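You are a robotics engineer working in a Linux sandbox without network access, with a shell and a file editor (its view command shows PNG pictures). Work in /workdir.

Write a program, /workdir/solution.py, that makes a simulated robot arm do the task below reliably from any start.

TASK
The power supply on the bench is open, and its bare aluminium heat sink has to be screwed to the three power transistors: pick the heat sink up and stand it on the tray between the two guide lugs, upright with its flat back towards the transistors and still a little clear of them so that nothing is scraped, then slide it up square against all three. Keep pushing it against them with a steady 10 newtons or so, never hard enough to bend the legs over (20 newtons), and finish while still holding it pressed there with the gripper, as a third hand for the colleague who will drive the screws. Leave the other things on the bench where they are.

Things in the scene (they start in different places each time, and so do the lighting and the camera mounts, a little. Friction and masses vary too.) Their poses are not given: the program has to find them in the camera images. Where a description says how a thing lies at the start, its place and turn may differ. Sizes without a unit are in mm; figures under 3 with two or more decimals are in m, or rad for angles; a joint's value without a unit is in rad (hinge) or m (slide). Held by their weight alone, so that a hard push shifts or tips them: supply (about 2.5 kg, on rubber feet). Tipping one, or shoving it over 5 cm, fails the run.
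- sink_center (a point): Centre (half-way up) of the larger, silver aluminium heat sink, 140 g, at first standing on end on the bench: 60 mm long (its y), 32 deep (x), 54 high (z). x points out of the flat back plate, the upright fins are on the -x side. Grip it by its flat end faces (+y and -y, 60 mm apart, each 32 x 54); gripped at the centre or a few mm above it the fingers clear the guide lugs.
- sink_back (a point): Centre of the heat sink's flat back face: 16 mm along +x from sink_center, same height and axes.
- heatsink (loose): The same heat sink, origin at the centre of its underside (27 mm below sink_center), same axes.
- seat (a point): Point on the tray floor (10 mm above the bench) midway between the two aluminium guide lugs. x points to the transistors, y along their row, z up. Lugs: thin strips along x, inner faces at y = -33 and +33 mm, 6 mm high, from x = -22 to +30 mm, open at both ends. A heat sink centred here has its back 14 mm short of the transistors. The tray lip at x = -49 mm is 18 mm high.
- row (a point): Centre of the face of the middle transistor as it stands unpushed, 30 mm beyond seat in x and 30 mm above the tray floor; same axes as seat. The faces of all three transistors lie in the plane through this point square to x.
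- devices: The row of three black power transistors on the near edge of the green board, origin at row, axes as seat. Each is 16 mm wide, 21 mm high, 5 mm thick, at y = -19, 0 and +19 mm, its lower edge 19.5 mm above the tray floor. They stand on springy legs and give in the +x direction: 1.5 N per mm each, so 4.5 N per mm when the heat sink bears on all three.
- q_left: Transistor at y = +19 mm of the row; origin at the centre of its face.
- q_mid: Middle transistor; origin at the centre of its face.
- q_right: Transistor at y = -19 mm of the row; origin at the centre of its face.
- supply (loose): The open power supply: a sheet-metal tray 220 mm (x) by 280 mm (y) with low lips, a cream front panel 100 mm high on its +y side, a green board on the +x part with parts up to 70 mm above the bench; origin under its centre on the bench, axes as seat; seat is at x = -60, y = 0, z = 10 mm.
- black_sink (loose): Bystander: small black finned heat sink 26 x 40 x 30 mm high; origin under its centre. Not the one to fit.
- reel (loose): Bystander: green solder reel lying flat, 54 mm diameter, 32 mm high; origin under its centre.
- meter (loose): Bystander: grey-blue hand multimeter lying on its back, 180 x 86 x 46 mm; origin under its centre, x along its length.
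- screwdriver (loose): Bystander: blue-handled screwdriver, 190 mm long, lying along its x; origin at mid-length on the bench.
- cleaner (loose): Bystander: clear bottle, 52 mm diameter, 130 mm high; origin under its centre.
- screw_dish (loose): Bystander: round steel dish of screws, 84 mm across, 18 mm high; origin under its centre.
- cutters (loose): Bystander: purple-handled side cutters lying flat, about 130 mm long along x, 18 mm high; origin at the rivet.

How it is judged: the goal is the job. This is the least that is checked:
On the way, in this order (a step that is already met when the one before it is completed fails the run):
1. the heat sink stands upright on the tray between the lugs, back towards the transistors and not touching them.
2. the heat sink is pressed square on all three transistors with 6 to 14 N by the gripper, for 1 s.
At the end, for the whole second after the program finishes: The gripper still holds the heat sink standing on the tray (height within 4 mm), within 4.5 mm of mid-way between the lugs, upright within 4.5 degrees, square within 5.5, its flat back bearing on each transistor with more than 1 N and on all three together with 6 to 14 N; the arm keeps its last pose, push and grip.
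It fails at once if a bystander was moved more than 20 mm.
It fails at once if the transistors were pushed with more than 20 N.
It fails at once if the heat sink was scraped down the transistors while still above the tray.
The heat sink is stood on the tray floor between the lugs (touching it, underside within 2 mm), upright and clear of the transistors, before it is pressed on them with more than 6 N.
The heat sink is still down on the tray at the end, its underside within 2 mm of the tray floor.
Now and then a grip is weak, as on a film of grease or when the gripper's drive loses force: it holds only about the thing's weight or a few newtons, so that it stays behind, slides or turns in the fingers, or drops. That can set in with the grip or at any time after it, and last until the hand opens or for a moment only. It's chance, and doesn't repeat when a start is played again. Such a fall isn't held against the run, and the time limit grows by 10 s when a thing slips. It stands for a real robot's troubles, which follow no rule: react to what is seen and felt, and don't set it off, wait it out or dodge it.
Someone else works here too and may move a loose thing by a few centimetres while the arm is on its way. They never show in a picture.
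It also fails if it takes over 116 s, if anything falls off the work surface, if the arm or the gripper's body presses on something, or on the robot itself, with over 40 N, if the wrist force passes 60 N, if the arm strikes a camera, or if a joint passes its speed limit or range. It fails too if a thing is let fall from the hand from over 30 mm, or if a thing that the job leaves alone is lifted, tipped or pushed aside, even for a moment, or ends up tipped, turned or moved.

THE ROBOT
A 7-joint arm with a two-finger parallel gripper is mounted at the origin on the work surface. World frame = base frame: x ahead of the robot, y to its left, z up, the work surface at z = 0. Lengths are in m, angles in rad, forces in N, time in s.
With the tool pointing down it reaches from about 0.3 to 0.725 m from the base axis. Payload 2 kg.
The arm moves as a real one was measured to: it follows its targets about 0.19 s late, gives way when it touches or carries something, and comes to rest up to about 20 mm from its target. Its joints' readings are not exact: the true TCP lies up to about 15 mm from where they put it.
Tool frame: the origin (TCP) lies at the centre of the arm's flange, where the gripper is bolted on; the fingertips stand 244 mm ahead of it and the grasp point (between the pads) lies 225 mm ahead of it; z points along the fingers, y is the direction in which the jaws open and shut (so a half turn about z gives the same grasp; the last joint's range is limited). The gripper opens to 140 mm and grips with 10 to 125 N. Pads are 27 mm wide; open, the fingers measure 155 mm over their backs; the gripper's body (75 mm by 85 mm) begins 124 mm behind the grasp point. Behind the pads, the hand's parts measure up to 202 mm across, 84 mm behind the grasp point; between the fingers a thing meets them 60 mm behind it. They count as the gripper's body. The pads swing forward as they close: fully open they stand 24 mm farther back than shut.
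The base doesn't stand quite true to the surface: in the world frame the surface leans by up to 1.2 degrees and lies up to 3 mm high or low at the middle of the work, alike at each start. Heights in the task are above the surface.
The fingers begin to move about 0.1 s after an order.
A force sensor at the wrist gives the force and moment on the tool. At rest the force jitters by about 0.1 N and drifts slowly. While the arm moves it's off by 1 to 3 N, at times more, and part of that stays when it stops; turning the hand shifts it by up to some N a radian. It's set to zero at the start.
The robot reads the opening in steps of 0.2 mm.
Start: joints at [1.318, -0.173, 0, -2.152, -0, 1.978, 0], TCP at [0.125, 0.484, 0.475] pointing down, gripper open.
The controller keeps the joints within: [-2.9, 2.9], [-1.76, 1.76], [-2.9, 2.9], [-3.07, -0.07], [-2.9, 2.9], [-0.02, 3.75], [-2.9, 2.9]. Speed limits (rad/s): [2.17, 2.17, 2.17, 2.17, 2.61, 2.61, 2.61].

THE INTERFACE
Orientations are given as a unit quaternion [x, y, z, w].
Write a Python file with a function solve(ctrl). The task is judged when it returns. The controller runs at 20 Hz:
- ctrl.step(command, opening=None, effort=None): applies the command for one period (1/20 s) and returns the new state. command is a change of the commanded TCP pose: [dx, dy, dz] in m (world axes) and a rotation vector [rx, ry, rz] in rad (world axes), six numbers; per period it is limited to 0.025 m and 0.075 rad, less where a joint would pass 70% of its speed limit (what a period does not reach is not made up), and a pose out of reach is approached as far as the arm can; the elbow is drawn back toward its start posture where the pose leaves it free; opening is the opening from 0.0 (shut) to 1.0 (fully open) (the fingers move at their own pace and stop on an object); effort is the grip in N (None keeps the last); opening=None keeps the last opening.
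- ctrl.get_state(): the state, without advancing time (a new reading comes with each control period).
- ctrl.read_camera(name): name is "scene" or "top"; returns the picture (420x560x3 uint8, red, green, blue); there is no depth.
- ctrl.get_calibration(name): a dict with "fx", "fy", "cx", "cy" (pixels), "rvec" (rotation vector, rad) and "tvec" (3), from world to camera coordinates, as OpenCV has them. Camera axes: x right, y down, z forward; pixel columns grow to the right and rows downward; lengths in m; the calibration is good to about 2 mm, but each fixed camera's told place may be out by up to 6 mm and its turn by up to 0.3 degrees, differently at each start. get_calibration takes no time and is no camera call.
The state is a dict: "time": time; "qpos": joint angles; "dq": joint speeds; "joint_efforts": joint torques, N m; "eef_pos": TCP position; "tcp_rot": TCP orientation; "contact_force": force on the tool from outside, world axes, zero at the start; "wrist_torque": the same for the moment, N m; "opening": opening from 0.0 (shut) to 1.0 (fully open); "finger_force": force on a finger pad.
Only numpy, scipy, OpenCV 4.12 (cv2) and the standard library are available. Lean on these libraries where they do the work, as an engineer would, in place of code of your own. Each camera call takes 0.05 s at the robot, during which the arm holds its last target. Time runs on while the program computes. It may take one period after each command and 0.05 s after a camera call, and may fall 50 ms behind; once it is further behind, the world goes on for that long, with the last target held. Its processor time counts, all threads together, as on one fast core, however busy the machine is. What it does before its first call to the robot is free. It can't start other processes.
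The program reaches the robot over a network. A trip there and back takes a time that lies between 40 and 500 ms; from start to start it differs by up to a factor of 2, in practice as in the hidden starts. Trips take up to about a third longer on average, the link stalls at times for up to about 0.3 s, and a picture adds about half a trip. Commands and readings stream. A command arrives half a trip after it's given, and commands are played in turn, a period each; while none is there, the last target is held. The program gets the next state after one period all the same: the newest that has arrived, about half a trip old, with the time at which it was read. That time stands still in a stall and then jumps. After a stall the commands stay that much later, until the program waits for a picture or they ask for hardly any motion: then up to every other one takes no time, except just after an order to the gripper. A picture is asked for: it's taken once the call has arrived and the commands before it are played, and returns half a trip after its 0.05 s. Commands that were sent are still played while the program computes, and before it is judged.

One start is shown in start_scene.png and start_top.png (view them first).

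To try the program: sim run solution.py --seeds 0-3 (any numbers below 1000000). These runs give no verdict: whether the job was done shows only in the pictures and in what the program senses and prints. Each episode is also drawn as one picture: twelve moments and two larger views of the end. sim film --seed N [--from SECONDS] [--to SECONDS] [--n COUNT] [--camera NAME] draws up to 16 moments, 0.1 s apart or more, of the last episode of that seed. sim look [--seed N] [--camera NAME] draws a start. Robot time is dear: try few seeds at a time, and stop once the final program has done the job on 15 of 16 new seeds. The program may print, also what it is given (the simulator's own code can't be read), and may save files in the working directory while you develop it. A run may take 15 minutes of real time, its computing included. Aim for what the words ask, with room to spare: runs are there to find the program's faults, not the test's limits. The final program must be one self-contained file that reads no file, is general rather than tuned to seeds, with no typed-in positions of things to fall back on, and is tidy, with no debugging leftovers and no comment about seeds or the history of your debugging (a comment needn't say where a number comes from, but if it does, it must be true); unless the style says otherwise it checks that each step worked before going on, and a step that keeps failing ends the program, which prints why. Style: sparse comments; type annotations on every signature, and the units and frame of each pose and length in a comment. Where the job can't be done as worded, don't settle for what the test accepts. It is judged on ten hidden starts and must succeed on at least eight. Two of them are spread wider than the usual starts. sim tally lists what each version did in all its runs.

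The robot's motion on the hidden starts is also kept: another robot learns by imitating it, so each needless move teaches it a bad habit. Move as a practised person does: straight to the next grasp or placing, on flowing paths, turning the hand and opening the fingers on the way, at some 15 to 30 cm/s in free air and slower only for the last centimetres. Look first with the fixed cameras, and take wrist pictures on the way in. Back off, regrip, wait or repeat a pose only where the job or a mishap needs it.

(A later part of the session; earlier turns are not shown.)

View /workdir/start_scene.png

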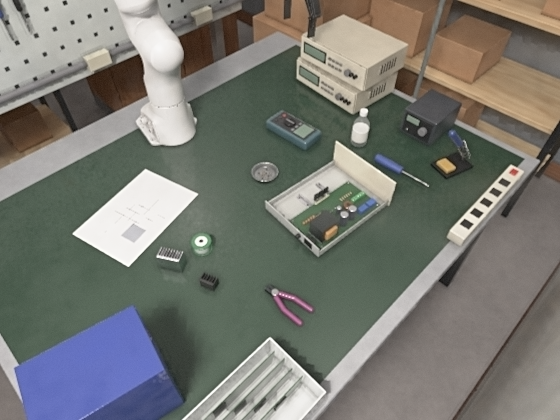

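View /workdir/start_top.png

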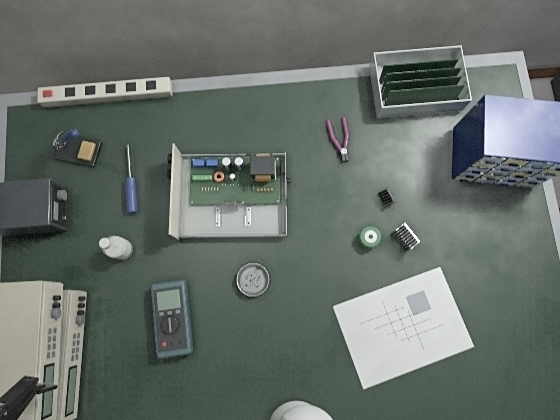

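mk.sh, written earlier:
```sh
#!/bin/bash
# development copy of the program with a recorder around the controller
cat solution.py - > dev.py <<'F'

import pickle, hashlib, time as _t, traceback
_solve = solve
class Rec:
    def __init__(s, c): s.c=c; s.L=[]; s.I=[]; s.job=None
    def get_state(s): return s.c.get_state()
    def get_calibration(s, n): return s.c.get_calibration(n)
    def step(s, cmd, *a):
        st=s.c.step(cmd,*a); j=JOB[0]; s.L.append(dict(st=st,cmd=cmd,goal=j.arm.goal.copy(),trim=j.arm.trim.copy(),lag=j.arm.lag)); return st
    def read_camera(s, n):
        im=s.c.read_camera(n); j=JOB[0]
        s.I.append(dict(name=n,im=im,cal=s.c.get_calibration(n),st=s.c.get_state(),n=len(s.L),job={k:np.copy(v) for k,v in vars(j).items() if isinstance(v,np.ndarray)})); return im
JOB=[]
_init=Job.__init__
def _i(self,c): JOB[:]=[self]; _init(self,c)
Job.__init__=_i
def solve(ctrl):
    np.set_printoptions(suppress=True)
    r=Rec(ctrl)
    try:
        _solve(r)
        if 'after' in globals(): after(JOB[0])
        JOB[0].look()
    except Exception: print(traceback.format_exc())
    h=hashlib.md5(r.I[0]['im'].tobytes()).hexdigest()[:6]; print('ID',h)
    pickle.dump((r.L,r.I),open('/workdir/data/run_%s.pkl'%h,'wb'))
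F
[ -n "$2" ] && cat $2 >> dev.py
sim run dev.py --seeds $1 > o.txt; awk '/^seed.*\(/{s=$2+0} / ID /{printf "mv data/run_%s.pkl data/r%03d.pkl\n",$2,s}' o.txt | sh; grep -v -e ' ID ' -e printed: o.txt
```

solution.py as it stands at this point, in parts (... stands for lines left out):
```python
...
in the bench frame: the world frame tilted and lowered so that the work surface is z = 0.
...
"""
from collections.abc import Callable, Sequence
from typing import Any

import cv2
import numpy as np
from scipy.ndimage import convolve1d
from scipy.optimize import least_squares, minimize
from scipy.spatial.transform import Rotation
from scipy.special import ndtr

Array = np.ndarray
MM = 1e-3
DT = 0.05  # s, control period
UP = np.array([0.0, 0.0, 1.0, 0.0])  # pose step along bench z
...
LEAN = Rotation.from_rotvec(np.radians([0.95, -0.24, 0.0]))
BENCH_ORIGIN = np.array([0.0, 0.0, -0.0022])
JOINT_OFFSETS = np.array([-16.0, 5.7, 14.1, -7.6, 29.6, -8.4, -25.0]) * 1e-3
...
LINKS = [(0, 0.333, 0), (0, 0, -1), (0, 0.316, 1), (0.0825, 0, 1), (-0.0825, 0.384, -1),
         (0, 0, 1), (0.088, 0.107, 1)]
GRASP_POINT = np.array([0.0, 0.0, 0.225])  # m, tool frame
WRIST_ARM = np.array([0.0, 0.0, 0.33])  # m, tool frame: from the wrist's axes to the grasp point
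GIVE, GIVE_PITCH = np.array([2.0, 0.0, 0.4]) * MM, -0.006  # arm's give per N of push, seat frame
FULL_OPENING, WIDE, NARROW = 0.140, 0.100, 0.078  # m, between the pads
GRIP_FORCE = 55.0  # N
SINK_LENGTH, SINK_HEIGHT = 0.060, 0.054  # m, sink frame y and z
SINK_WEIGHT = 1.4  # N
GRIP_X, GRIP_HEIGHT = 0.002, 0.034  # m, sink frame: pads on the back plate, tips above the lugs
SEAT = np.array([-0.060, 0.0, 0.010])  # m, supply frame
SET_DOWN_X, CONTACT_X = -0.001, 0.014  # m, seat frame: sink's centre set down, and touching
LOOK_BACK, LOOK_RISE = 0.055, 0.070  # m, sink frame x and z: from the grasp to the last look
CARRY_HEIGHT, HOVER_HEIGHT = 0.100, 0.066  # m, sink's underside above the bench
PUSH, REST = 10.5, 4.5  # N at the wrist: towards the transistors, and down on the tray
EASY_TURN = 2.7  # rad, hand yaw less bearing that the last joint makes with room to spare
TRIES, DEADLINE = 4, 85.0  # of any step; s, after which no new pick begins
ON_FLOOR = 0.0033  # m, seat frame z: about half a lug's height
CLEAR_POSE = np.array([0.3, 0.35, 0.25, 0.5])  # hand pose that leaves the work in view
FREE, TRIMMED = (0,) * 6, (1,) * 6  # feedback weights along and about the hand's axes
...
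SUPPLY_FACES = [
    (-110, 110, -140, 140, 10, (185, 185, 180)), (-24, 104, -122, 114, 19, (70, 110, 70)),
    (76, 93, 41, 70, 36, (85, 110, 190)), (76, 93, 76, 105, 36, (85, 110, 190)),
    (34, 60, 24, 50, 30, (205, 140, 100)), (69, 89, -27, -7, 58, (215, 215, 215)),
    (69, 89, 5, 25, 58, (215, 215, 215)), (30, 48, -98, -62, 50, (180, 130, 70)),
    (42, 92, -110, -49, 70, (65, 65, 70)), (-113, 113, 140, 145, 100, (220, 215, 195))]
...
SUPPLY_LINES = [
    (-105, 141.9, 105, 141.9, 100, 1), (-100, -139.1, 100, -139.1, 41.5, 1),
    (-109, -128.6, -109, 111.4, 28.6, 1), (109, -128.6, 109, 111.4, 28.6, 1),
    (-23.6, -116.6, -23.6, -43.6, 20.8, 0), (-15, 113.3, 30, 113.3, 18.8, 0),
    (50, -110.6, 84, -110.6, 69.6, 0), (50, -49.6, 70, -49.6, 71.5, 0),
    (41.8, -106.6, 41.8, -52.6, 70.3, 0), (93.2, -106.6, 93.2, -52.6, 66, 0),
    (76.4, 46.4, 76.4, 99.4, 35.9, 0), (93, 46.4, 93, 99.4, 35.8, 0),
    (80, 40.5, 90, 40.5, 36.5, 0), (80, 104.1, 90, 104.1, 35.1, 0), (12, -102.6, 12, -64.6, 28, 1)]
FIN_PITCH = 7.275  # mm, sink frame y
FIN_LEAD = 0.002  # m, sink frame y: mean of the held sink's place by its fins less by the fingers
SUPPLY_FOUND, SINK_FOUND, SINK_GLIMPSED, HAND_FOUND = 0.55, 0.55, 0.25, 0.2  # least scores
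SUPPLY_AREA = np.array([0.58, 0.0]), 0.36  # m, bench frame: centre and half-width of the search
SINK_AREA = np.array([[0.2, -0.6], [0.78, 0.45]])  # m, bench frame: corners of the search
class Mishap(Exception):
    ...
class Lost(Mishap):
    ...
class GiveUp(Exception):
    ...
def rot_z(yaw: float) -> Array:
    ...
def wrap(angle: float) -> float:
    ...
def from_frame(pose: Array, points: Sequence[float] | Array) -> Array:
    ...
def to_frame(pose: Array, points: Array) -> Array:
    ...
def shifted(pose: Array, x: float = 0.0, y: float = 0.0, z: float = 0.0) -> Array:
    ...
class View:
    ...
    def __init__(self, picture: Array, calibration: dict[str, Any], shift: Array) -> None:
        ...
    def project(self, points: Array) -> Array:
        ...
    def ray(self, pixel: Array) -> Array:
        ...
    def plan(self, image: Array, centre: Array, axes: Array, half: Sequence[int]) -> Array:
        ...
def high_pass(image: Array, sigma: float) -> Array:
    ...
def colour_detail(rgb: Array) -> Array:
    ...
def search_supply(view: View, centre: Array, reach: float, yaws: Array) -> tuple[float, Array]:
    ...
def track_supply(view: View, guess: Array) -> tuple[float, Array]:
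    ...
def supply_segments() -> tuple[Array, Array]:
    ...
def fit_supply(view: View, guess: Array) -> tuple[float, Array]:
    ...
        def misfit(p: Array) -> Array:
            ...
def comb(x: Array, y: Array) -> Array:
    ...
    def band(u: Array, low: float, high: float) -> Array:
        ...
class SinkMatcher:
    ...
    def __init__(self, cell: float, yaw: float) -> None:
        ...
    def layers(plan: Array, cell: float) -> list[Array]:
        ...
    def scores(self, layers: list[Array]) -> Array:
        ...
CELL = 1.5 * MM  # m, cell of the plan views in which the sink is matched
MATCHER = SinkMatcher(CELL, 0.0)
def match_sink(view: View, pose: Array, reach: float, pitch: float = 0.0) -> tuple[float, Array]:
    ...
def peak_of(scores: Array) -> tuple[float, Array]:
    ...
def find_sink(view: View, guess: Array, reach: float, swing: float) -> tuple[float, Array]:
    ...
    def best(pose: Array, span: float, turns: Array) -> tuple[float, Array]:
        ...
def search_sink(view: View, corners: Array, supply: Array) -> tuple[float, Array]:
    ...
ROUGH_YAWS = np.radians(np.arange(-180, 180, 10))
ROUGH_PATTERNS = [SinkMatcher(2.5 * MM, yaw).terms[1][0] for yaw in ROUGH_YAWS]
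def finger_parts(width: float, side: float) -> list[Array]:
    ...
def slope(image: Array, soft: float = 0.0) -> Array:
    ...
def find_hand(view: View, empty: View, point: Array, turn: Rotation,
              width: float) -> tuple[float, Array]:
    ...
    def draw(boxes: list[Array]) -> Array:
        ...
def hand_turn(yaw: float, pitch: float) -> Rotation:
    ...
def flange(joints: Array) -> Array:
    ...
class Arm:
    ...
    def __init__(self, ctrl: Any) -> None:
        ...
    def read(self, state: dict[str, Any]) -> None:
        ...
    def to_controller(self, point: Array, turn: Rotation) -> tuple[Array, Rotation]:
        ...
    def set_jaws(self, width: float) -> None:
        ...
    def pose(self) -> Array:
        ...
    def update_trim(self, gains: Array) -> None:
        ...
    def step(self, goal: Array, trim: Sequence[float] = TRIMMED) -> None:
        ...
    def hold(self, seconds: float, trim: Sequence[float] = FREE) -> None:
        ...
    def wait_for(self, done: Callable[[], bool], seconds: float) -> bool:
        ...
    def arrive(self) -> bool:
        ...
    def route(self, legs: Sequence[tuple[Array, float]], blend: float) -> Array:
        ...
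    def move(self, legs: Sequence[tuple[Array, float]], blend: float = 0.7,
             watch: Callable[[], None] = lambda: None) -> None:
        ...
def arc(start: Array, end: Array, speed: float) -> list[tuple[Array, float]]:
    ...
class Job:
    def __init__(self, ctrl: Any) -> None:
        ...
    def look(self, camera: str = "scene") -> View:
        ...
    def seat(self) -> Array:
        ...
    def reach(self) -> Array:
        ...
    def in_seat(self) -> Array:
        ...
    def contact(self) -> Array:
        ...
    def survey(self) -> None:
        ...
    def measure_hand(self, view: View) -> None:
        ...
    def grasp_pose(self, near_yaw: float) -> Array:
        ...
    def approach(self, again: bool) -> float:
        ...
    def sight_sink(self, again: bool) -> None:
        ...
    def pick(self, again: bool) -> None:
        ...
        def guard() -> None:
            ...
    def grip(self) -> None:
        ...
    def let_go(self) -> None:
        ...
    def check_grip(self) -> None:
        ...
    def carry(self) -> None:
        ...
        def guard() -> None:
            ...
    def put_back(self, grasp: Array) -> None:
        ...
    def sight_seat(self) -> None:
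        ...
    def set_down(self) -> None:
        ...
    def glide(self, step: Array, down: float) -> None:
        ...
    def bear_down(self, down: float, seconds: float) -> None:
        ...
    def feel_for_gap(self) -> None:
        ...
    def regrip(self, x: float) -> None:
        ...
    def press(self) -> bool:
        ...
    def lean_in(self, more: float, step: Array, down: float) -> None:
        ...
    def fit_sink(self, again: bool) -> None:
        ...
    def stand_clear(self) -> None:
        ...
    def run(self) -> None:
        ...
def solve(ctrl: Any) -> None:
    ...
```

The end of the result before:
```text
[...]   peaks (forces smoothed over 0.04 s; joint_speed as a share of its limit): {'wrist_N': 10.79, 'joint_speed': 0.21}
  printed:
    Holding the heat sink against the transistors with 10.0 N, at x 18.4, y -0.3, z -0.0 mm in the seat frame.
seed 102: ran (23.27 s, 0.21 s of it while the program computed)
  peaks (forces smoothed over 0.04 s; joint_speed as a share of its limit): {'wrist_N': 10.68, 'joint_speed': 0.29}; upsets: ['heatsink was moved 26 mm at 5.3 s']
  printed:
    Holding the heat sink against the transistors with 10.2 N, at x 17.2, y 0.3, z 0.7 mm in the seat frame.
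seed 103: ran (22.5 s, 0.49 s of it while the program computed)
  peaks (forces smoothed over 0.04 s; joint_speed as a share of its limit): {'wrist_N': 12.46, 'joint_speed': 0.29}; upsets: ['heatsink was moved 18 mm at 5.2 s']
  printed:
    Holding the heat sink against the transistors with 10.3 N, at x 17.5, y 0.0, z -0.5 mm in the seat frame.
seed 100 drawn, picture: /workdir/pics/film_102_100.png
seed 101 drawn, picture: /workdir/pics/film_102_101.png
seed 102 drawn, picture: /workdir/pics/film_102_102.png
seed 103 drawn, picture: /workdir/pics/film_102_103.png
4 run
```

```bash
cd /workdir && sed -i 's/^from scipy.optimize import least_squares, minimize$/from scipy.optimize import least_squares/' solution.py && python -m pyflakes solution.py; echo ok
```

View /workdir/pics/film_102_100.png

View /workdir/pics/film_102_101.png

```text
ok
```

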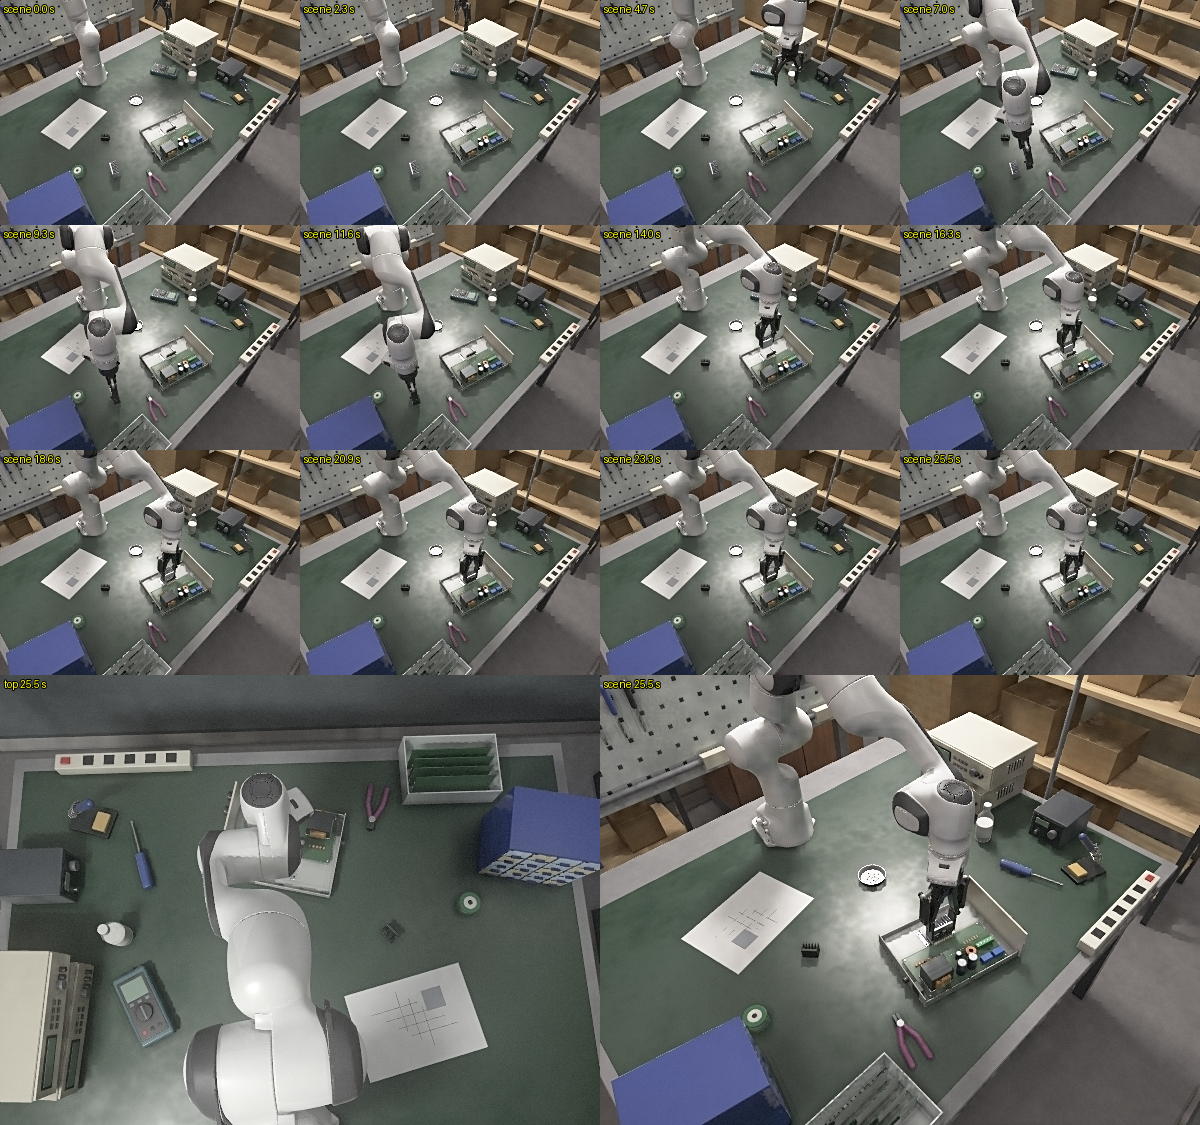

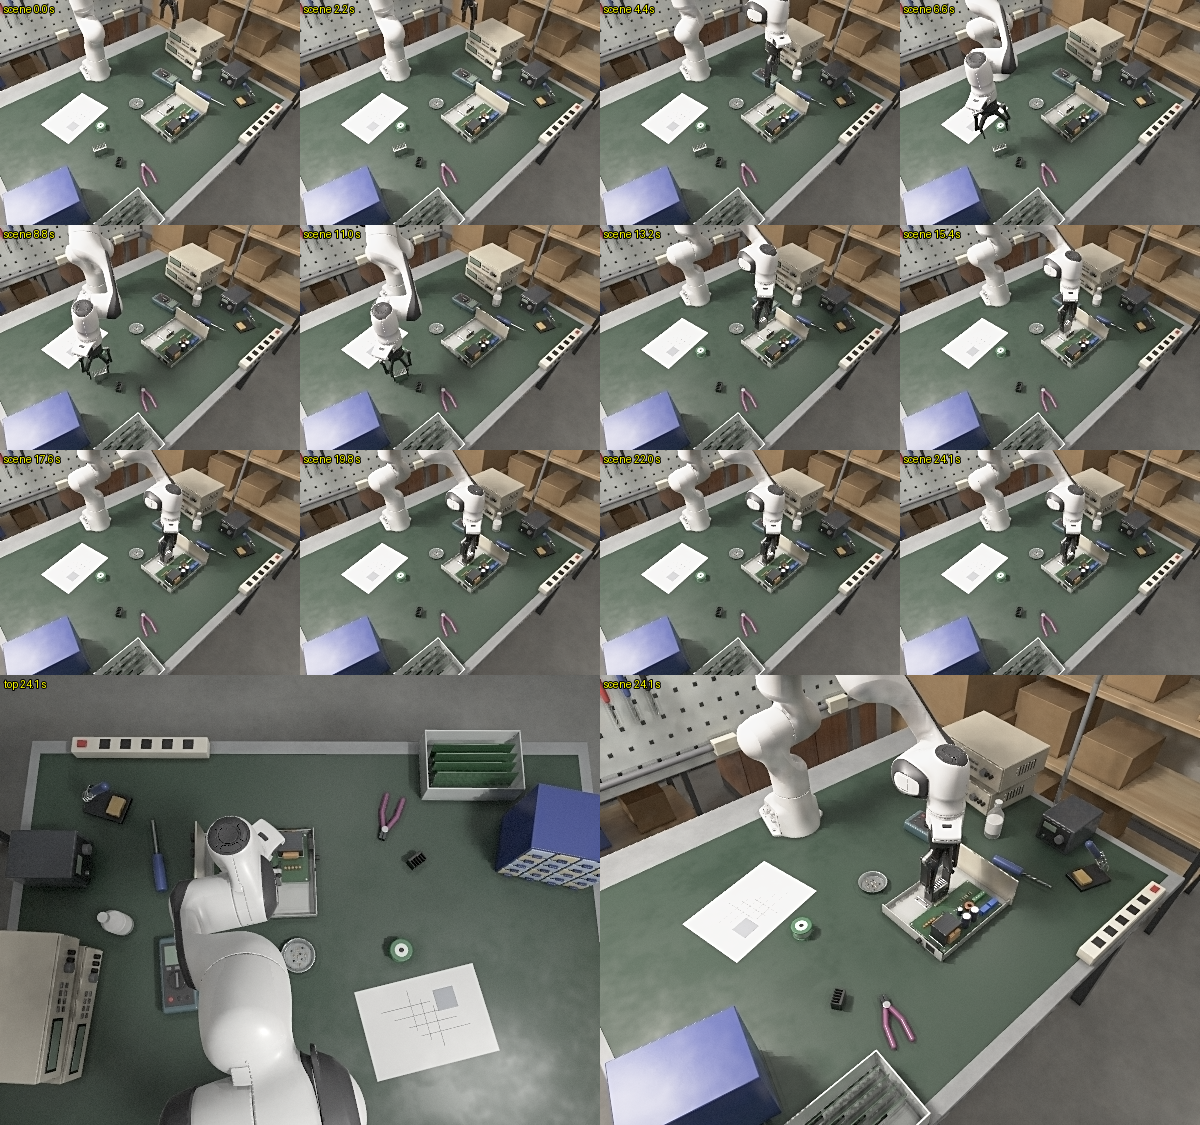

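```bash
cd /workdir && sim run solution.py --seeds 104-109
```

```text
seed 104: ran (23.28 s, 0.17 s of it while the program computed)
  peaks (forces smoothed over 0.04 s; joint_speed as a share of its limit): {'wrist_N': 11.21, 'joint_speed': 0.2}
  printed:
    Holding the heat sink against the transistors with 10.4 N, at x 22.5, y 2.5, z 0.4 mm in the seat frame.
seed 105: ran (27.62 s, 0.28 s of it while the program computed)
  peaks (forces smoothed over 0.04 s; joint_speed as a share of its limit): {'wrist_N': 10.52, 'joint_speed': 0.21}; upsets: ['heatsink was moved 29 mm at 6.8 s']
  printed:
    Holding the heat sink against the transistors with 10.2 N, at x 17.5, y 2.3, z -0.2 mm in the seat frame.
seed 106: ran (28.42 s, 0.23 s of it while the program computed)
  peaks (forces smoothed over 0.04 s; joint_speed as a share of its limit): {'wrist_N': 11.01, 'joint_speed': 0.42}
  printed:
    Holding the heat sink against the transistors with 10.4 N, at x 17.2, y -0.5, z 1.5 mm in the seat frame.
seed 107: ran (23.57 s, 0.22 s of it while the program computed)
  peaks (forces smoothed over 0.04 s; joint_speed as a share of its limit): {'wrist_N': 10.79, 'joint_speed': 0.22}
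  printed:
    Holding the heat sink against the transistors with 10.2 N, at x 18.7, y 0.3, z 0.4 mm in the seat frame.
seed 108: ran (26.09 s, 0.2 s of it while the program computed)
  peaks (forces smoothed over 0.04 s; joint_speed as a share of its limit): {'wrist_N': 11.31, 'joint_speed': 0.35}; upsets: ['heatsink was moved 27 mm at 5.9 s']
  printed:
    Holding the heat sink against the transistors with 10.1 N, at x 17.7, y -0.6, z 0.6 mm in the seat frame.
seed 109: ran (21.42 s, 0.27 s of it while the program computed)
  peaks (forces smoothed over 0.04 s; joint_speed as a share of its limit): {'wrist_N': 10.77, 'joint_speed': 0.26}
  printed:
    Holding the heat sink against the transistors with 9.9 N, at x 17.5, y 0.9, z 0.1 mm in the seat frame.
seed 104 drawn, picture: /workdir/pics/film_108_104.png
seed 105 drawn, picture: /workdir/pics/film_108_105.png
seed 106 drawn, picture: /workdir/pics/film_108_106.png
seed 107 drawn, picture: /workdir/pics/film_108_107.png
seed 108 drawn, picture: /workdir/pics/film_108_108.png
seed 109 drawn, picture: /workdir/pics/film_108_109.png
6 run
```

```bash
cd /workdir && cat mk.sh; cat pr.py; cat im.py; cat probe.py; sim film --seed 104 --from 15 --to 23.2 --n 4 --camera scene
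```

View /workdir/pics/film_108_104.png

```text
#!/bin/bash
# development copy of the program with a recorder around the controller
cat solution.py - > dev.py <<'F'

import pickle, hashlib, time as _t, traceback
_solve = solve
class Rec:
    def __init__(s, c): s.c=c; s.L=[]; s.I=[]; s.job=None
    def get_state(s): return s.c.get_state()
    def get_calibration(s, n): return s.c.get_calibration(n)
    def step(s, cmd, *a):
        st=s.c.step(cmd,*a); j=JOB[0]; s.L.append(dict(st=st,cmd=cmd,goal=j.arm.goal.copy(),trim=j.arm.trim.copy(),lag=j.arm.lag)); return st
    def read_camera(s, n):
        im=s.c.read_camera(n); j=JOB[0]
        s.I.append(dict(name=n,im=im,cal=s.c.get_calibration(n),st=s.c.get_state(),n=len(s.L),job={k:np.copy(v) for k,v in vars(j).items() if isinstance(v,np.ndarray)})); return im
JOB=[]
_init=Job.__init__
def _i(self,c): JOB[:]=[self]; _init(self,c)
Job.__init__=_i
def solve(ctrl):
    np.set_printoptions(suppress=True)
    r=Rec(ctrl)
    try:
        _solve(r)
        if 'after' in globals(): after(JOB[0])
        JOB[0].look()
    except Exception: print(traceback.format_exc())
    h=hashlib.md5(r.I[0]['im'].tobytes()).hexdigest()[:6]; print('ID',h)
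    pickle.dump((r.L,r.I),open('/workdir/data/run_%s.pkl'%h,'wb'))
F
[ -n "$2" ] && cat $2 >> dev.py
sim run dev.py --seeds $1 > o.txt; awk '/^seed.*\(/{s=$2+0} / ID /{printf "mv data/run_%s.pkl data/r%03d.pkl\n",$2,s}' o.txt | sh; grep -v -e ' ID ' -e printed: o.txt
import sys;from bm import *
for sd in sys.argv[1:]:
    L,I=pickle.load(open('data/r%03d.pkl'%int(sd),'rb'));J=I[-1]['job'];seat=S.shifted(J['supply'],*S.SEAT);pr=len(I)>=6 and I[-1]['n']>I[-2]['n'] and I[-2]['name']=='scene' and I[-2]['job']['in_hand'].any()
    a0,a1=(I[-3]['n'],I[-2]['n']) if pr else (I[-2]['n'],len(L));ar=[A(l['st']) for l in L[a0:a1]];t=[a.time for a in ar];Rz=S.rot_z(seat[3])
    f=np.array([S.to_frame(seat,a.point+J['hand_error'][:3]+a.turn.apply(J['in_hand'])) for a in ar])*1e3;e=np.degrees([a.turn.as_euler('ZYX') for a in ar]);e[:,0]-=np.degrees(seat[3]);e[:,2]=e[:,2]%360-180
    ser=[('foot',t,f.clip(-6,25)),('z',t,f[:,2].clip(-2,4)),('yaw pitch roll',t,e),('F',t,np.array([a.force for a in ar])@Rz),('w sq',t,[[a.width*1e3,a.squeeze] for a in ar])]
    plot(ser,'pics/p%s.png'%sd,W=900,H=190)
cv2.imwrite('pics/p.png',np.hstack([cv2.imread('pics/p%s.png'%s) for s in sys.argv[1:]]))
import sys;from tl import *;import solution as S
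from scipy.spatial.transform import Rotation as Ro
rows=[]
for sd in sys.argv[1:]:
    L,I=pickle.load(open('data/r%03d.pkl'%int(sd),'rb'));row=[]
    for d in I[2:4]+I[-1:]:
        s=d['st'];g=s['eef_pos']+Ro.from_quat(s['tcp_rot']).apply([0,0,.225]);row.append(crop(d['im'],proj(P(d['cal']),g),45,6 if len(sys.argv)<4 else 3.5))
    row+=[row[0]*0]*(3-len(row));cv2.putText(row[0],sd,(5,20),0,.7,(255,255,0),2);rows.append(np.hstack(row))
if len(rows)>2:
    rows+=[rows[0]*0]*(len(rows)%2);rows=[np.hstack(rows[i:i+2]) for i in range(0,len(rows),2)]
cv2.imwrite('pics/a.png',np.vstack(rows)[:,:,::-1])
def after(j):
    if not hasattr(j,'effort'): return
    arm=j.arm;axes=rot_z(j.supply[3]);j.look();y0=j.in_seat()[1]
    def go(v,n,stop=None,dp=0):
        for _ in range(n):
            f=(arm.force-j.tare)@axes;arm.pitch+=dp
            arm.step(arm.goal+np.append(axes@(np.array(v)+[0,0,.0008*(f[2]-4)*DT]),0),(0,)*6)
            if stop and stop(f): break
    e=j.effort;go(-GIVE*e/20,20,dp=-GIVE_PITCH*e/20);go([-.001,0,0],16);go([0,0,0],14);r=[]
    for sg in(1,-1):
        go([0,sg*.0004,0],110,lambda f:-sg*f[1]>3.5);r.append(j.in_seat()/MM);go([0,-sg*.0006,0],10)
    c=(r[0][1]+r[1][1])/2;print('  y err: hand %.1f sink %.1f'%(c-j.used[1]*1e3,c+(j.dbg[1]-j.used[1])*1e3))
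    print('PROBE',np.round(r,1).tolist(),'gap %.1f centre %.1f'%(r[0][1]-r[1][1],(r[0][1]+r[1][1])/2))
picture: /workdir/pics/part_1_104.png
```

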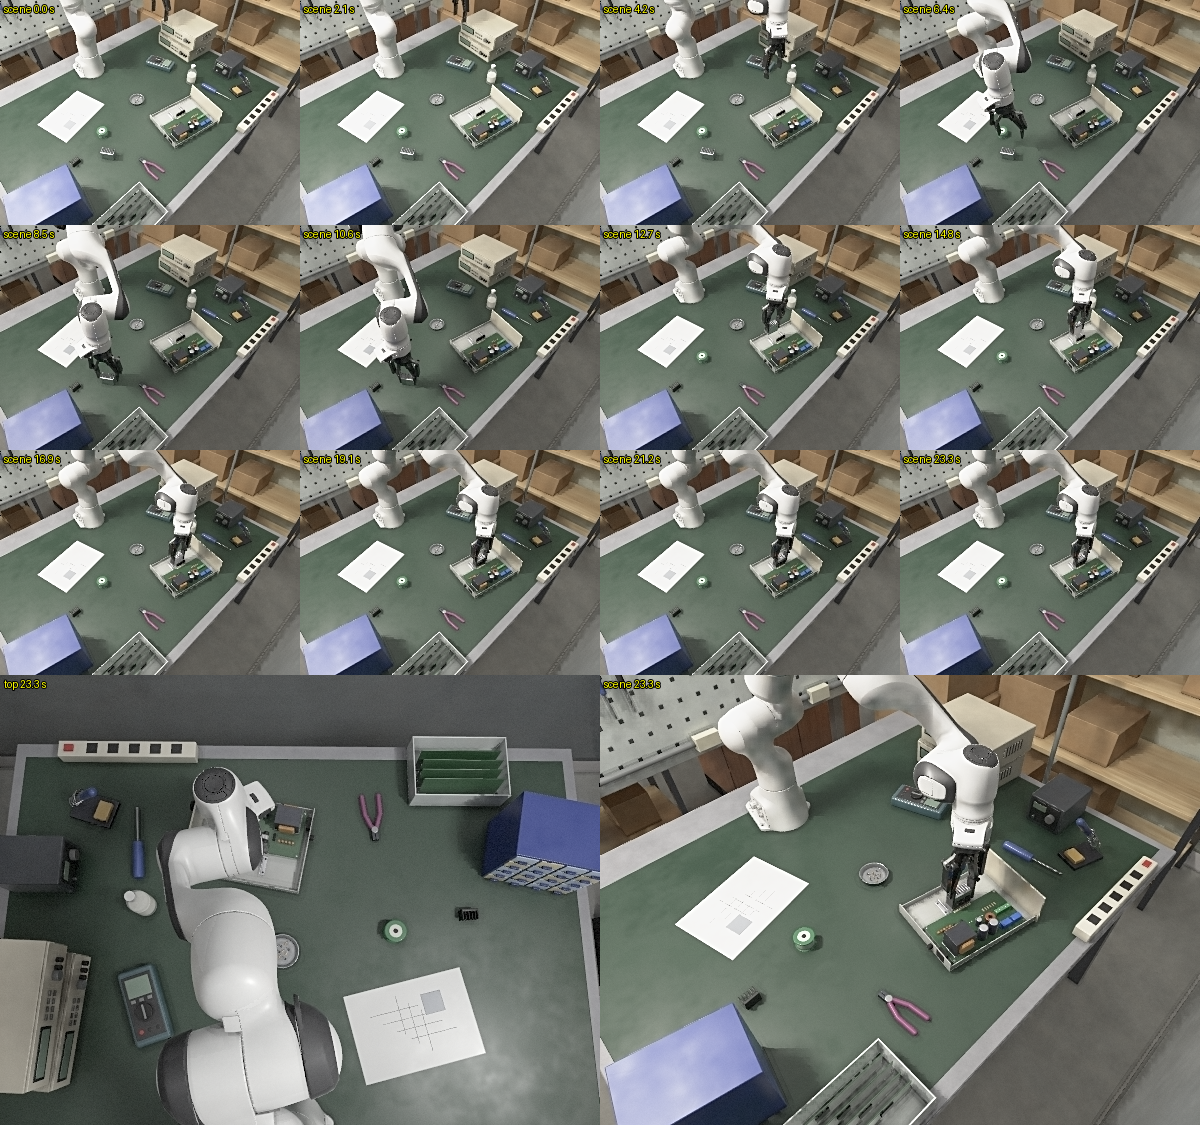

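```bash
cd /workdir && sed -i 's/^cat solution.py - /cat ${SRC:-solution.py} - /' mk.sh && SRC=dbg_solution.py ./mk.sh 104-105 probe.py && python pr.py 104 105 && python im.py 104 105
```

```text
seed 104: ran (33.62 s, 0.17 s of it while the program computed)
  peaks (forces smoothed over 0.04 s; joint_speed as a share of its limit): {'wrist_N': 11.23, 'joint_speed': 0.2}
    survey 0.94 0.94 [ 0.672   0.106   0.     -0.1897] [ 0.5696 -0.3015  0.     -0.9377] 0.8
      hand 0.47 [-4.5  7.2  0. ]
    look 6.65 0.8 0.82 [ -3.1   2.    0.  -15. ] 14.519069637231727
    grip 9.5667 [1.1 0.9 4.6] 0.058140000000000004 57.51145541667938 [-54.1  -0.1 179.8]
    hover 13.7417 0.84 [-0.2 -0.   0.   0.3]
      hand 0.51 [-1.   0.8  0. ]
      sink 0.25 -3.2 -6.3
    landed 17.075 [1.5 0.4 0.2] [[0.3, -1.4, 9.3], [0.6, -0.8, 5.2], [0.7, -0.2, 1.8], [1.5, 0.4, 0.2]] [ -9.6   0.1 179. ] False
    pressed 21.575 [-10.5  -0.4   5.1] 18.2 20.3 [22.5  2.5  0.4] [-10.6  -1.3 179.1] 0.058140000000000004 57.57861211895943
    The heat sink is held against the transistors.
      y err: hand -0.8 sink 0.2
    PROBE [[18.8, 3.2, -0.0], [12.6, -3.2, -0.2]] gap 6.4 centre 0.0
seed 105: ran (38.66 s, 0.22 s of it while the program computed)
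  peaks (forces smoothed over 0.04 s; joint_speed as a share of its limit): {'wrist_N': 10.53, 'joint_speed': 0.21}; upsets: ['heatsink was moved 29 mm at 6.7 s']
    survey 0.71 0.97 [0.6761 0.1677 0.     0.0005] [ 0.4268 -0.4916  0.     -1.5358] 0.7
      hand 0.47 [2.7 6.3 0. ]
    look 8.0833 0.04 0.64 [23.5 11.3  0.  15. ] 16.717318443487866
    grip 11.1 [0.1 1.1 4.6] 0.058368 55.71525293402374 [-86.9  -0.1 179.8]
    hover 16.6833 0.9 [ 0.1 -0.1  0.   0.9]
      hand 0.52 [-0.6  4.3 -0. ]
      sink 0.31 -1.5 3.5
    landed 20.2417 [-0.5  0.6 -0.4] [[-1.6, -2.5, 10.3], [-1.2, -0.8, 4.7], [-1.2, 0.4, 1.1], [-0.5, 0.6, -0.4]] [ -0.6  -0.2 178.7] False
    pressed 26.0333 [-10.2  -0.2   4.9] 14.8 15.6 [17.5  2.5 -0.2] [  0.1  -0.6 178.7] 0.058368 55.76191504485905
    The heat sink is held against the transistors.
      y err: hand -1.9 sink 1.5
    PROBE [[14.8, 3.8, -0.7], [14.2, -2.1, -0.8]] gap 5.9 centre 0.8
seed 104 drawn, picture: /workdir/pics/film_110_104.png
seed 105 drawn, picture: /workdir/pics/film_110_105.png
2 run
```

View /workdir/pics/p.png

View /workdir/pics/a.png

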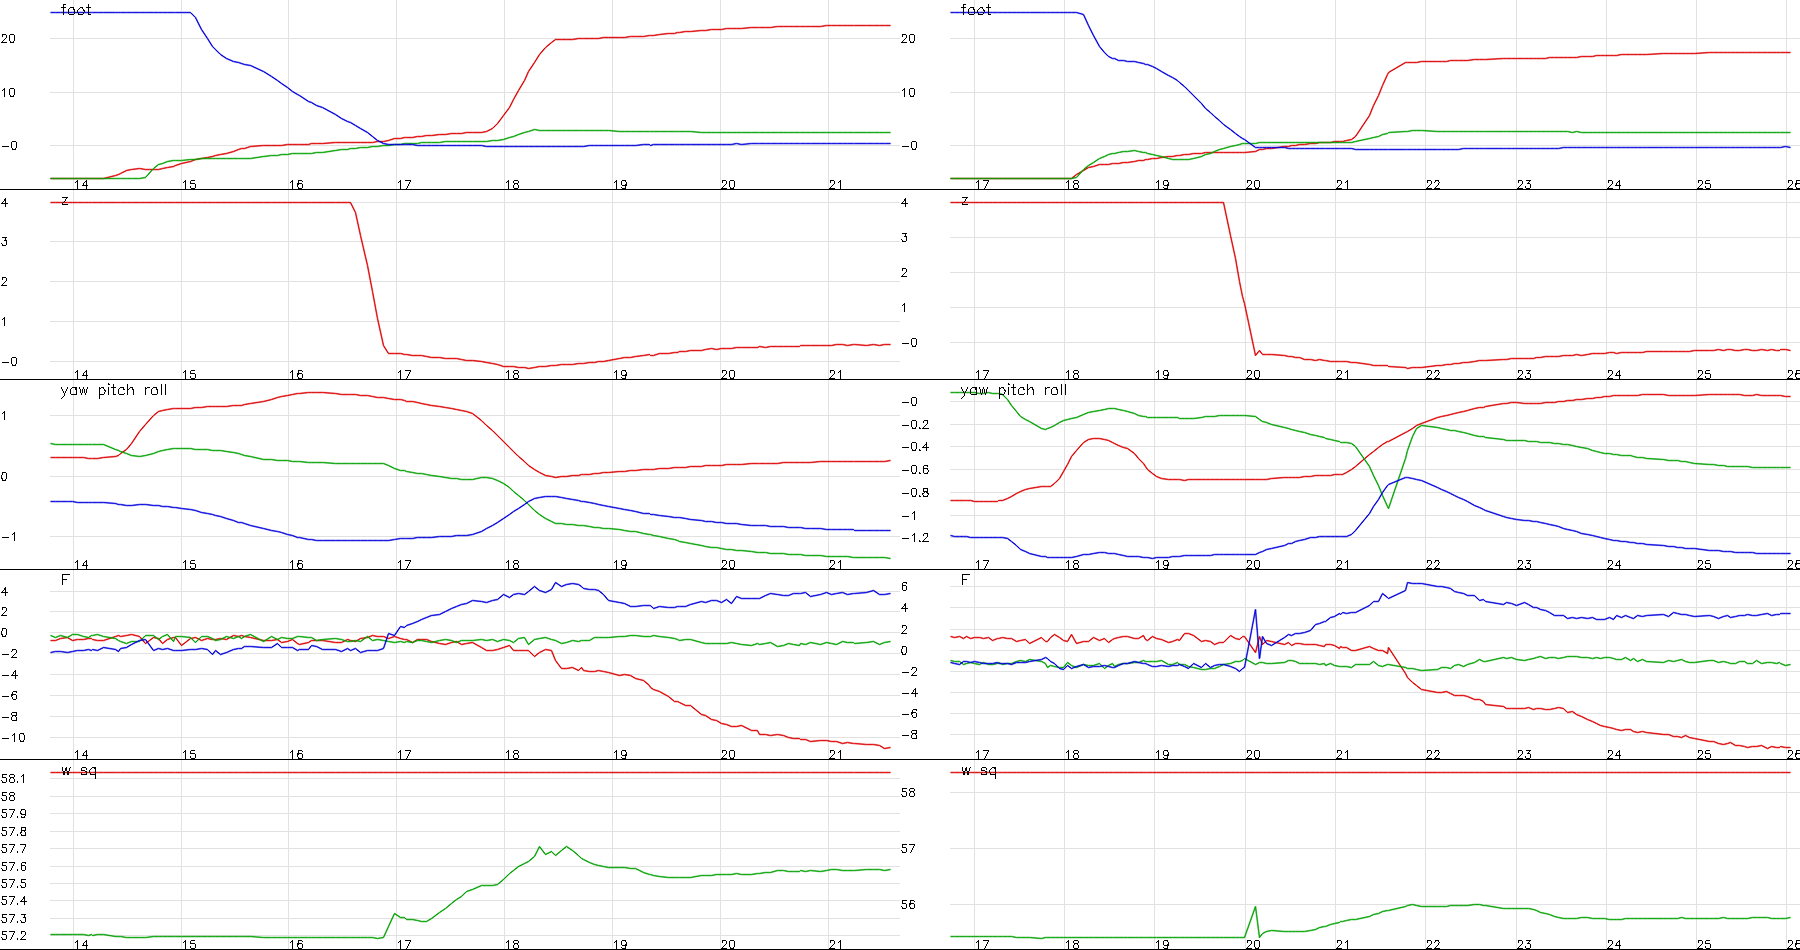

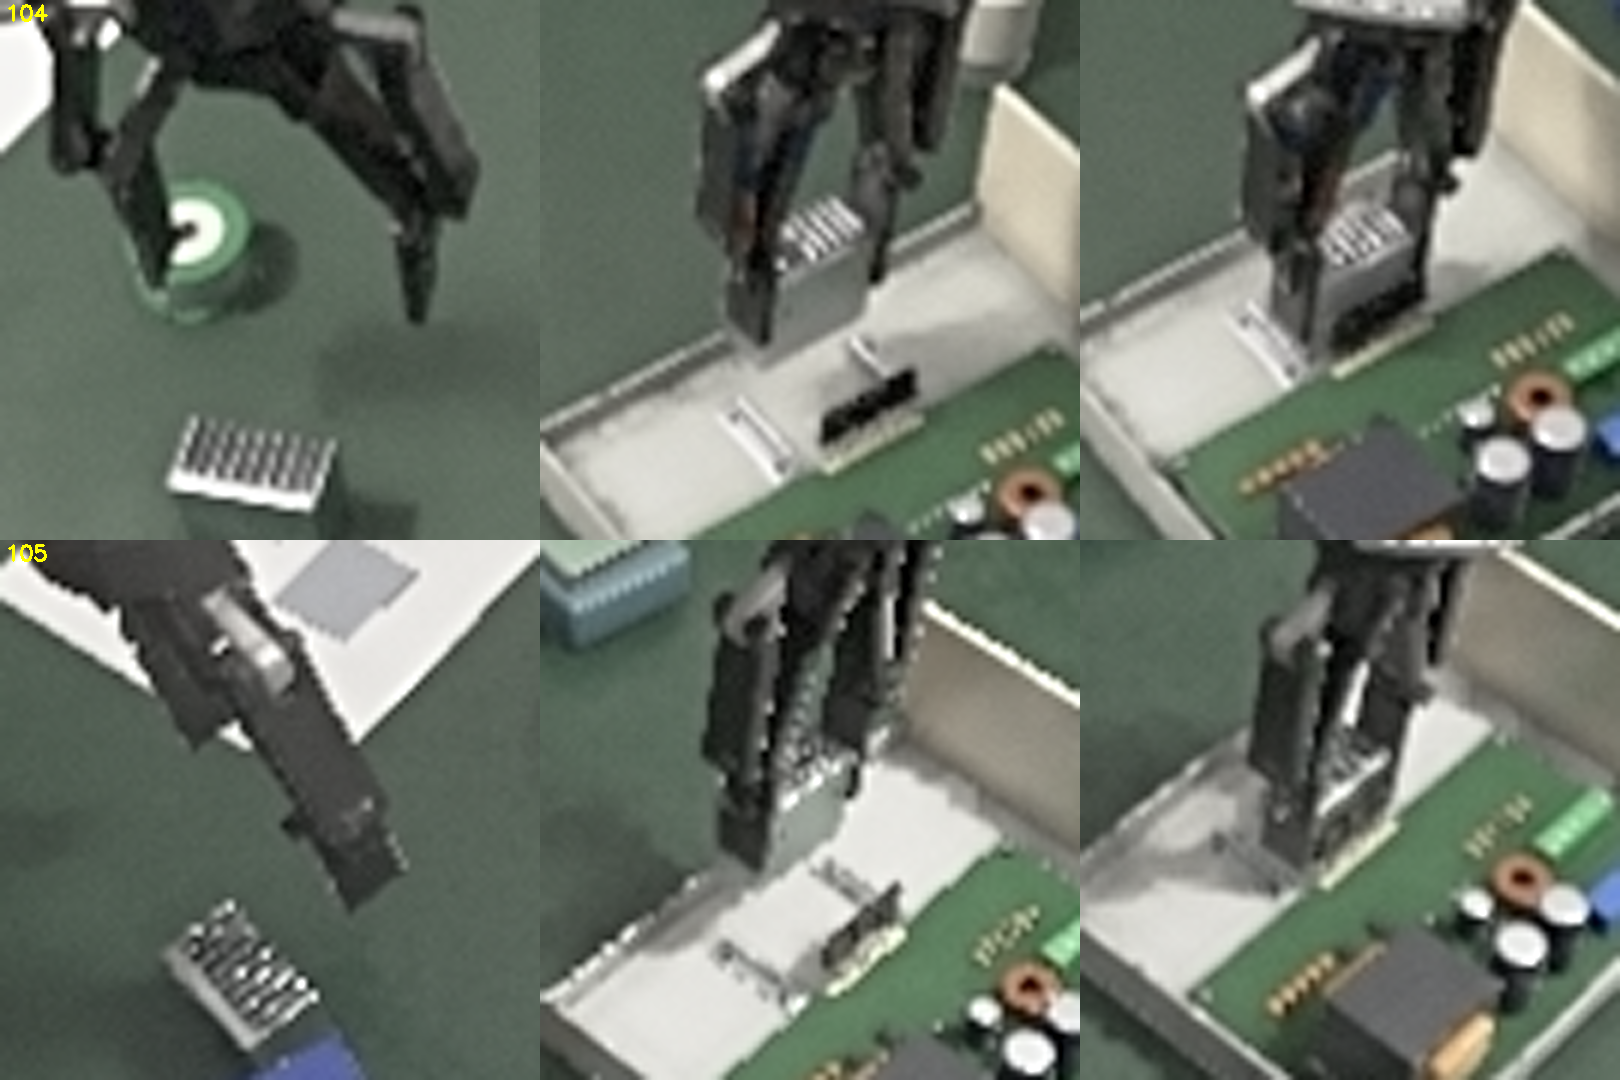

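```bash
cd /workdir && sim run solution.py --seeds 110-114 | grep -v drawn
```

```text
seed 110: ran (30.45 s, 0.25 s of it while the program computed)
  peaks (forces smoothed over 0.04 s; joint_speed as a share of its limit): {'wrist_N': 10.78, 'joint_speed': 0.39}
  printed:
    The heat sink came down too high; feeling for the lugs.
    Holding the heat sink against the transistors with 10.1 N, at x 19.2, y 4.9, z 1.6 mm in the seat frame.
seed 111: ran (26.17 s, 0.33 s of it while the program computed)
  peaks (forces smoothed over 0.04 s; joint_speed as a share of its limit): {'wrist_N': 11.12, 'joint_speed': 0.23}
  printed:
    Holding the heat sink against the transistors with 10.2 N, at x 18.0, y 0.5, z -0.5 mm in the seat frame.
seed 112: ran (22.2 s, 0.28 s of it while the program computed)
  peaks (forces smoothed over 0.04 s; joint_speed as a share of its limit): {'wrist_N': 11.07, 'joint_speed': 0.25}
  printed:
    Holding the heat sink against the transistors with 10.3 N, at x 19.2, y 1.4, z 0.6 mm in the seat frame.
seed 113: ran (25.77 s, 0.38 s of it while the program computed)
  peaks (forces smoothed over 0.04 s; joint_speed as a share of its limit): {'wrist_N': 10.73, 'joint_speed': 0.3}
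  printed:
    Holding the heat sink against the transistors with 10.2 N, at x 15.6, y 1.2, z -0.5 mm in the seat frame.
seed 114: ran (26.63 s, 0.33 s of it while the program computed)
  peaks (forces smoothed over 0.04 s; joint_speed as a share of its limit): {'wrist_N': 10.99, 'joint_speed': 0.2}
  printed:
    The grip is weak; gripping again.
    Holding the heat sink against the transistors with 10.2 N, at x 17.7, y -0.1, z 0.2 mm in the seat frame.
5 run
```

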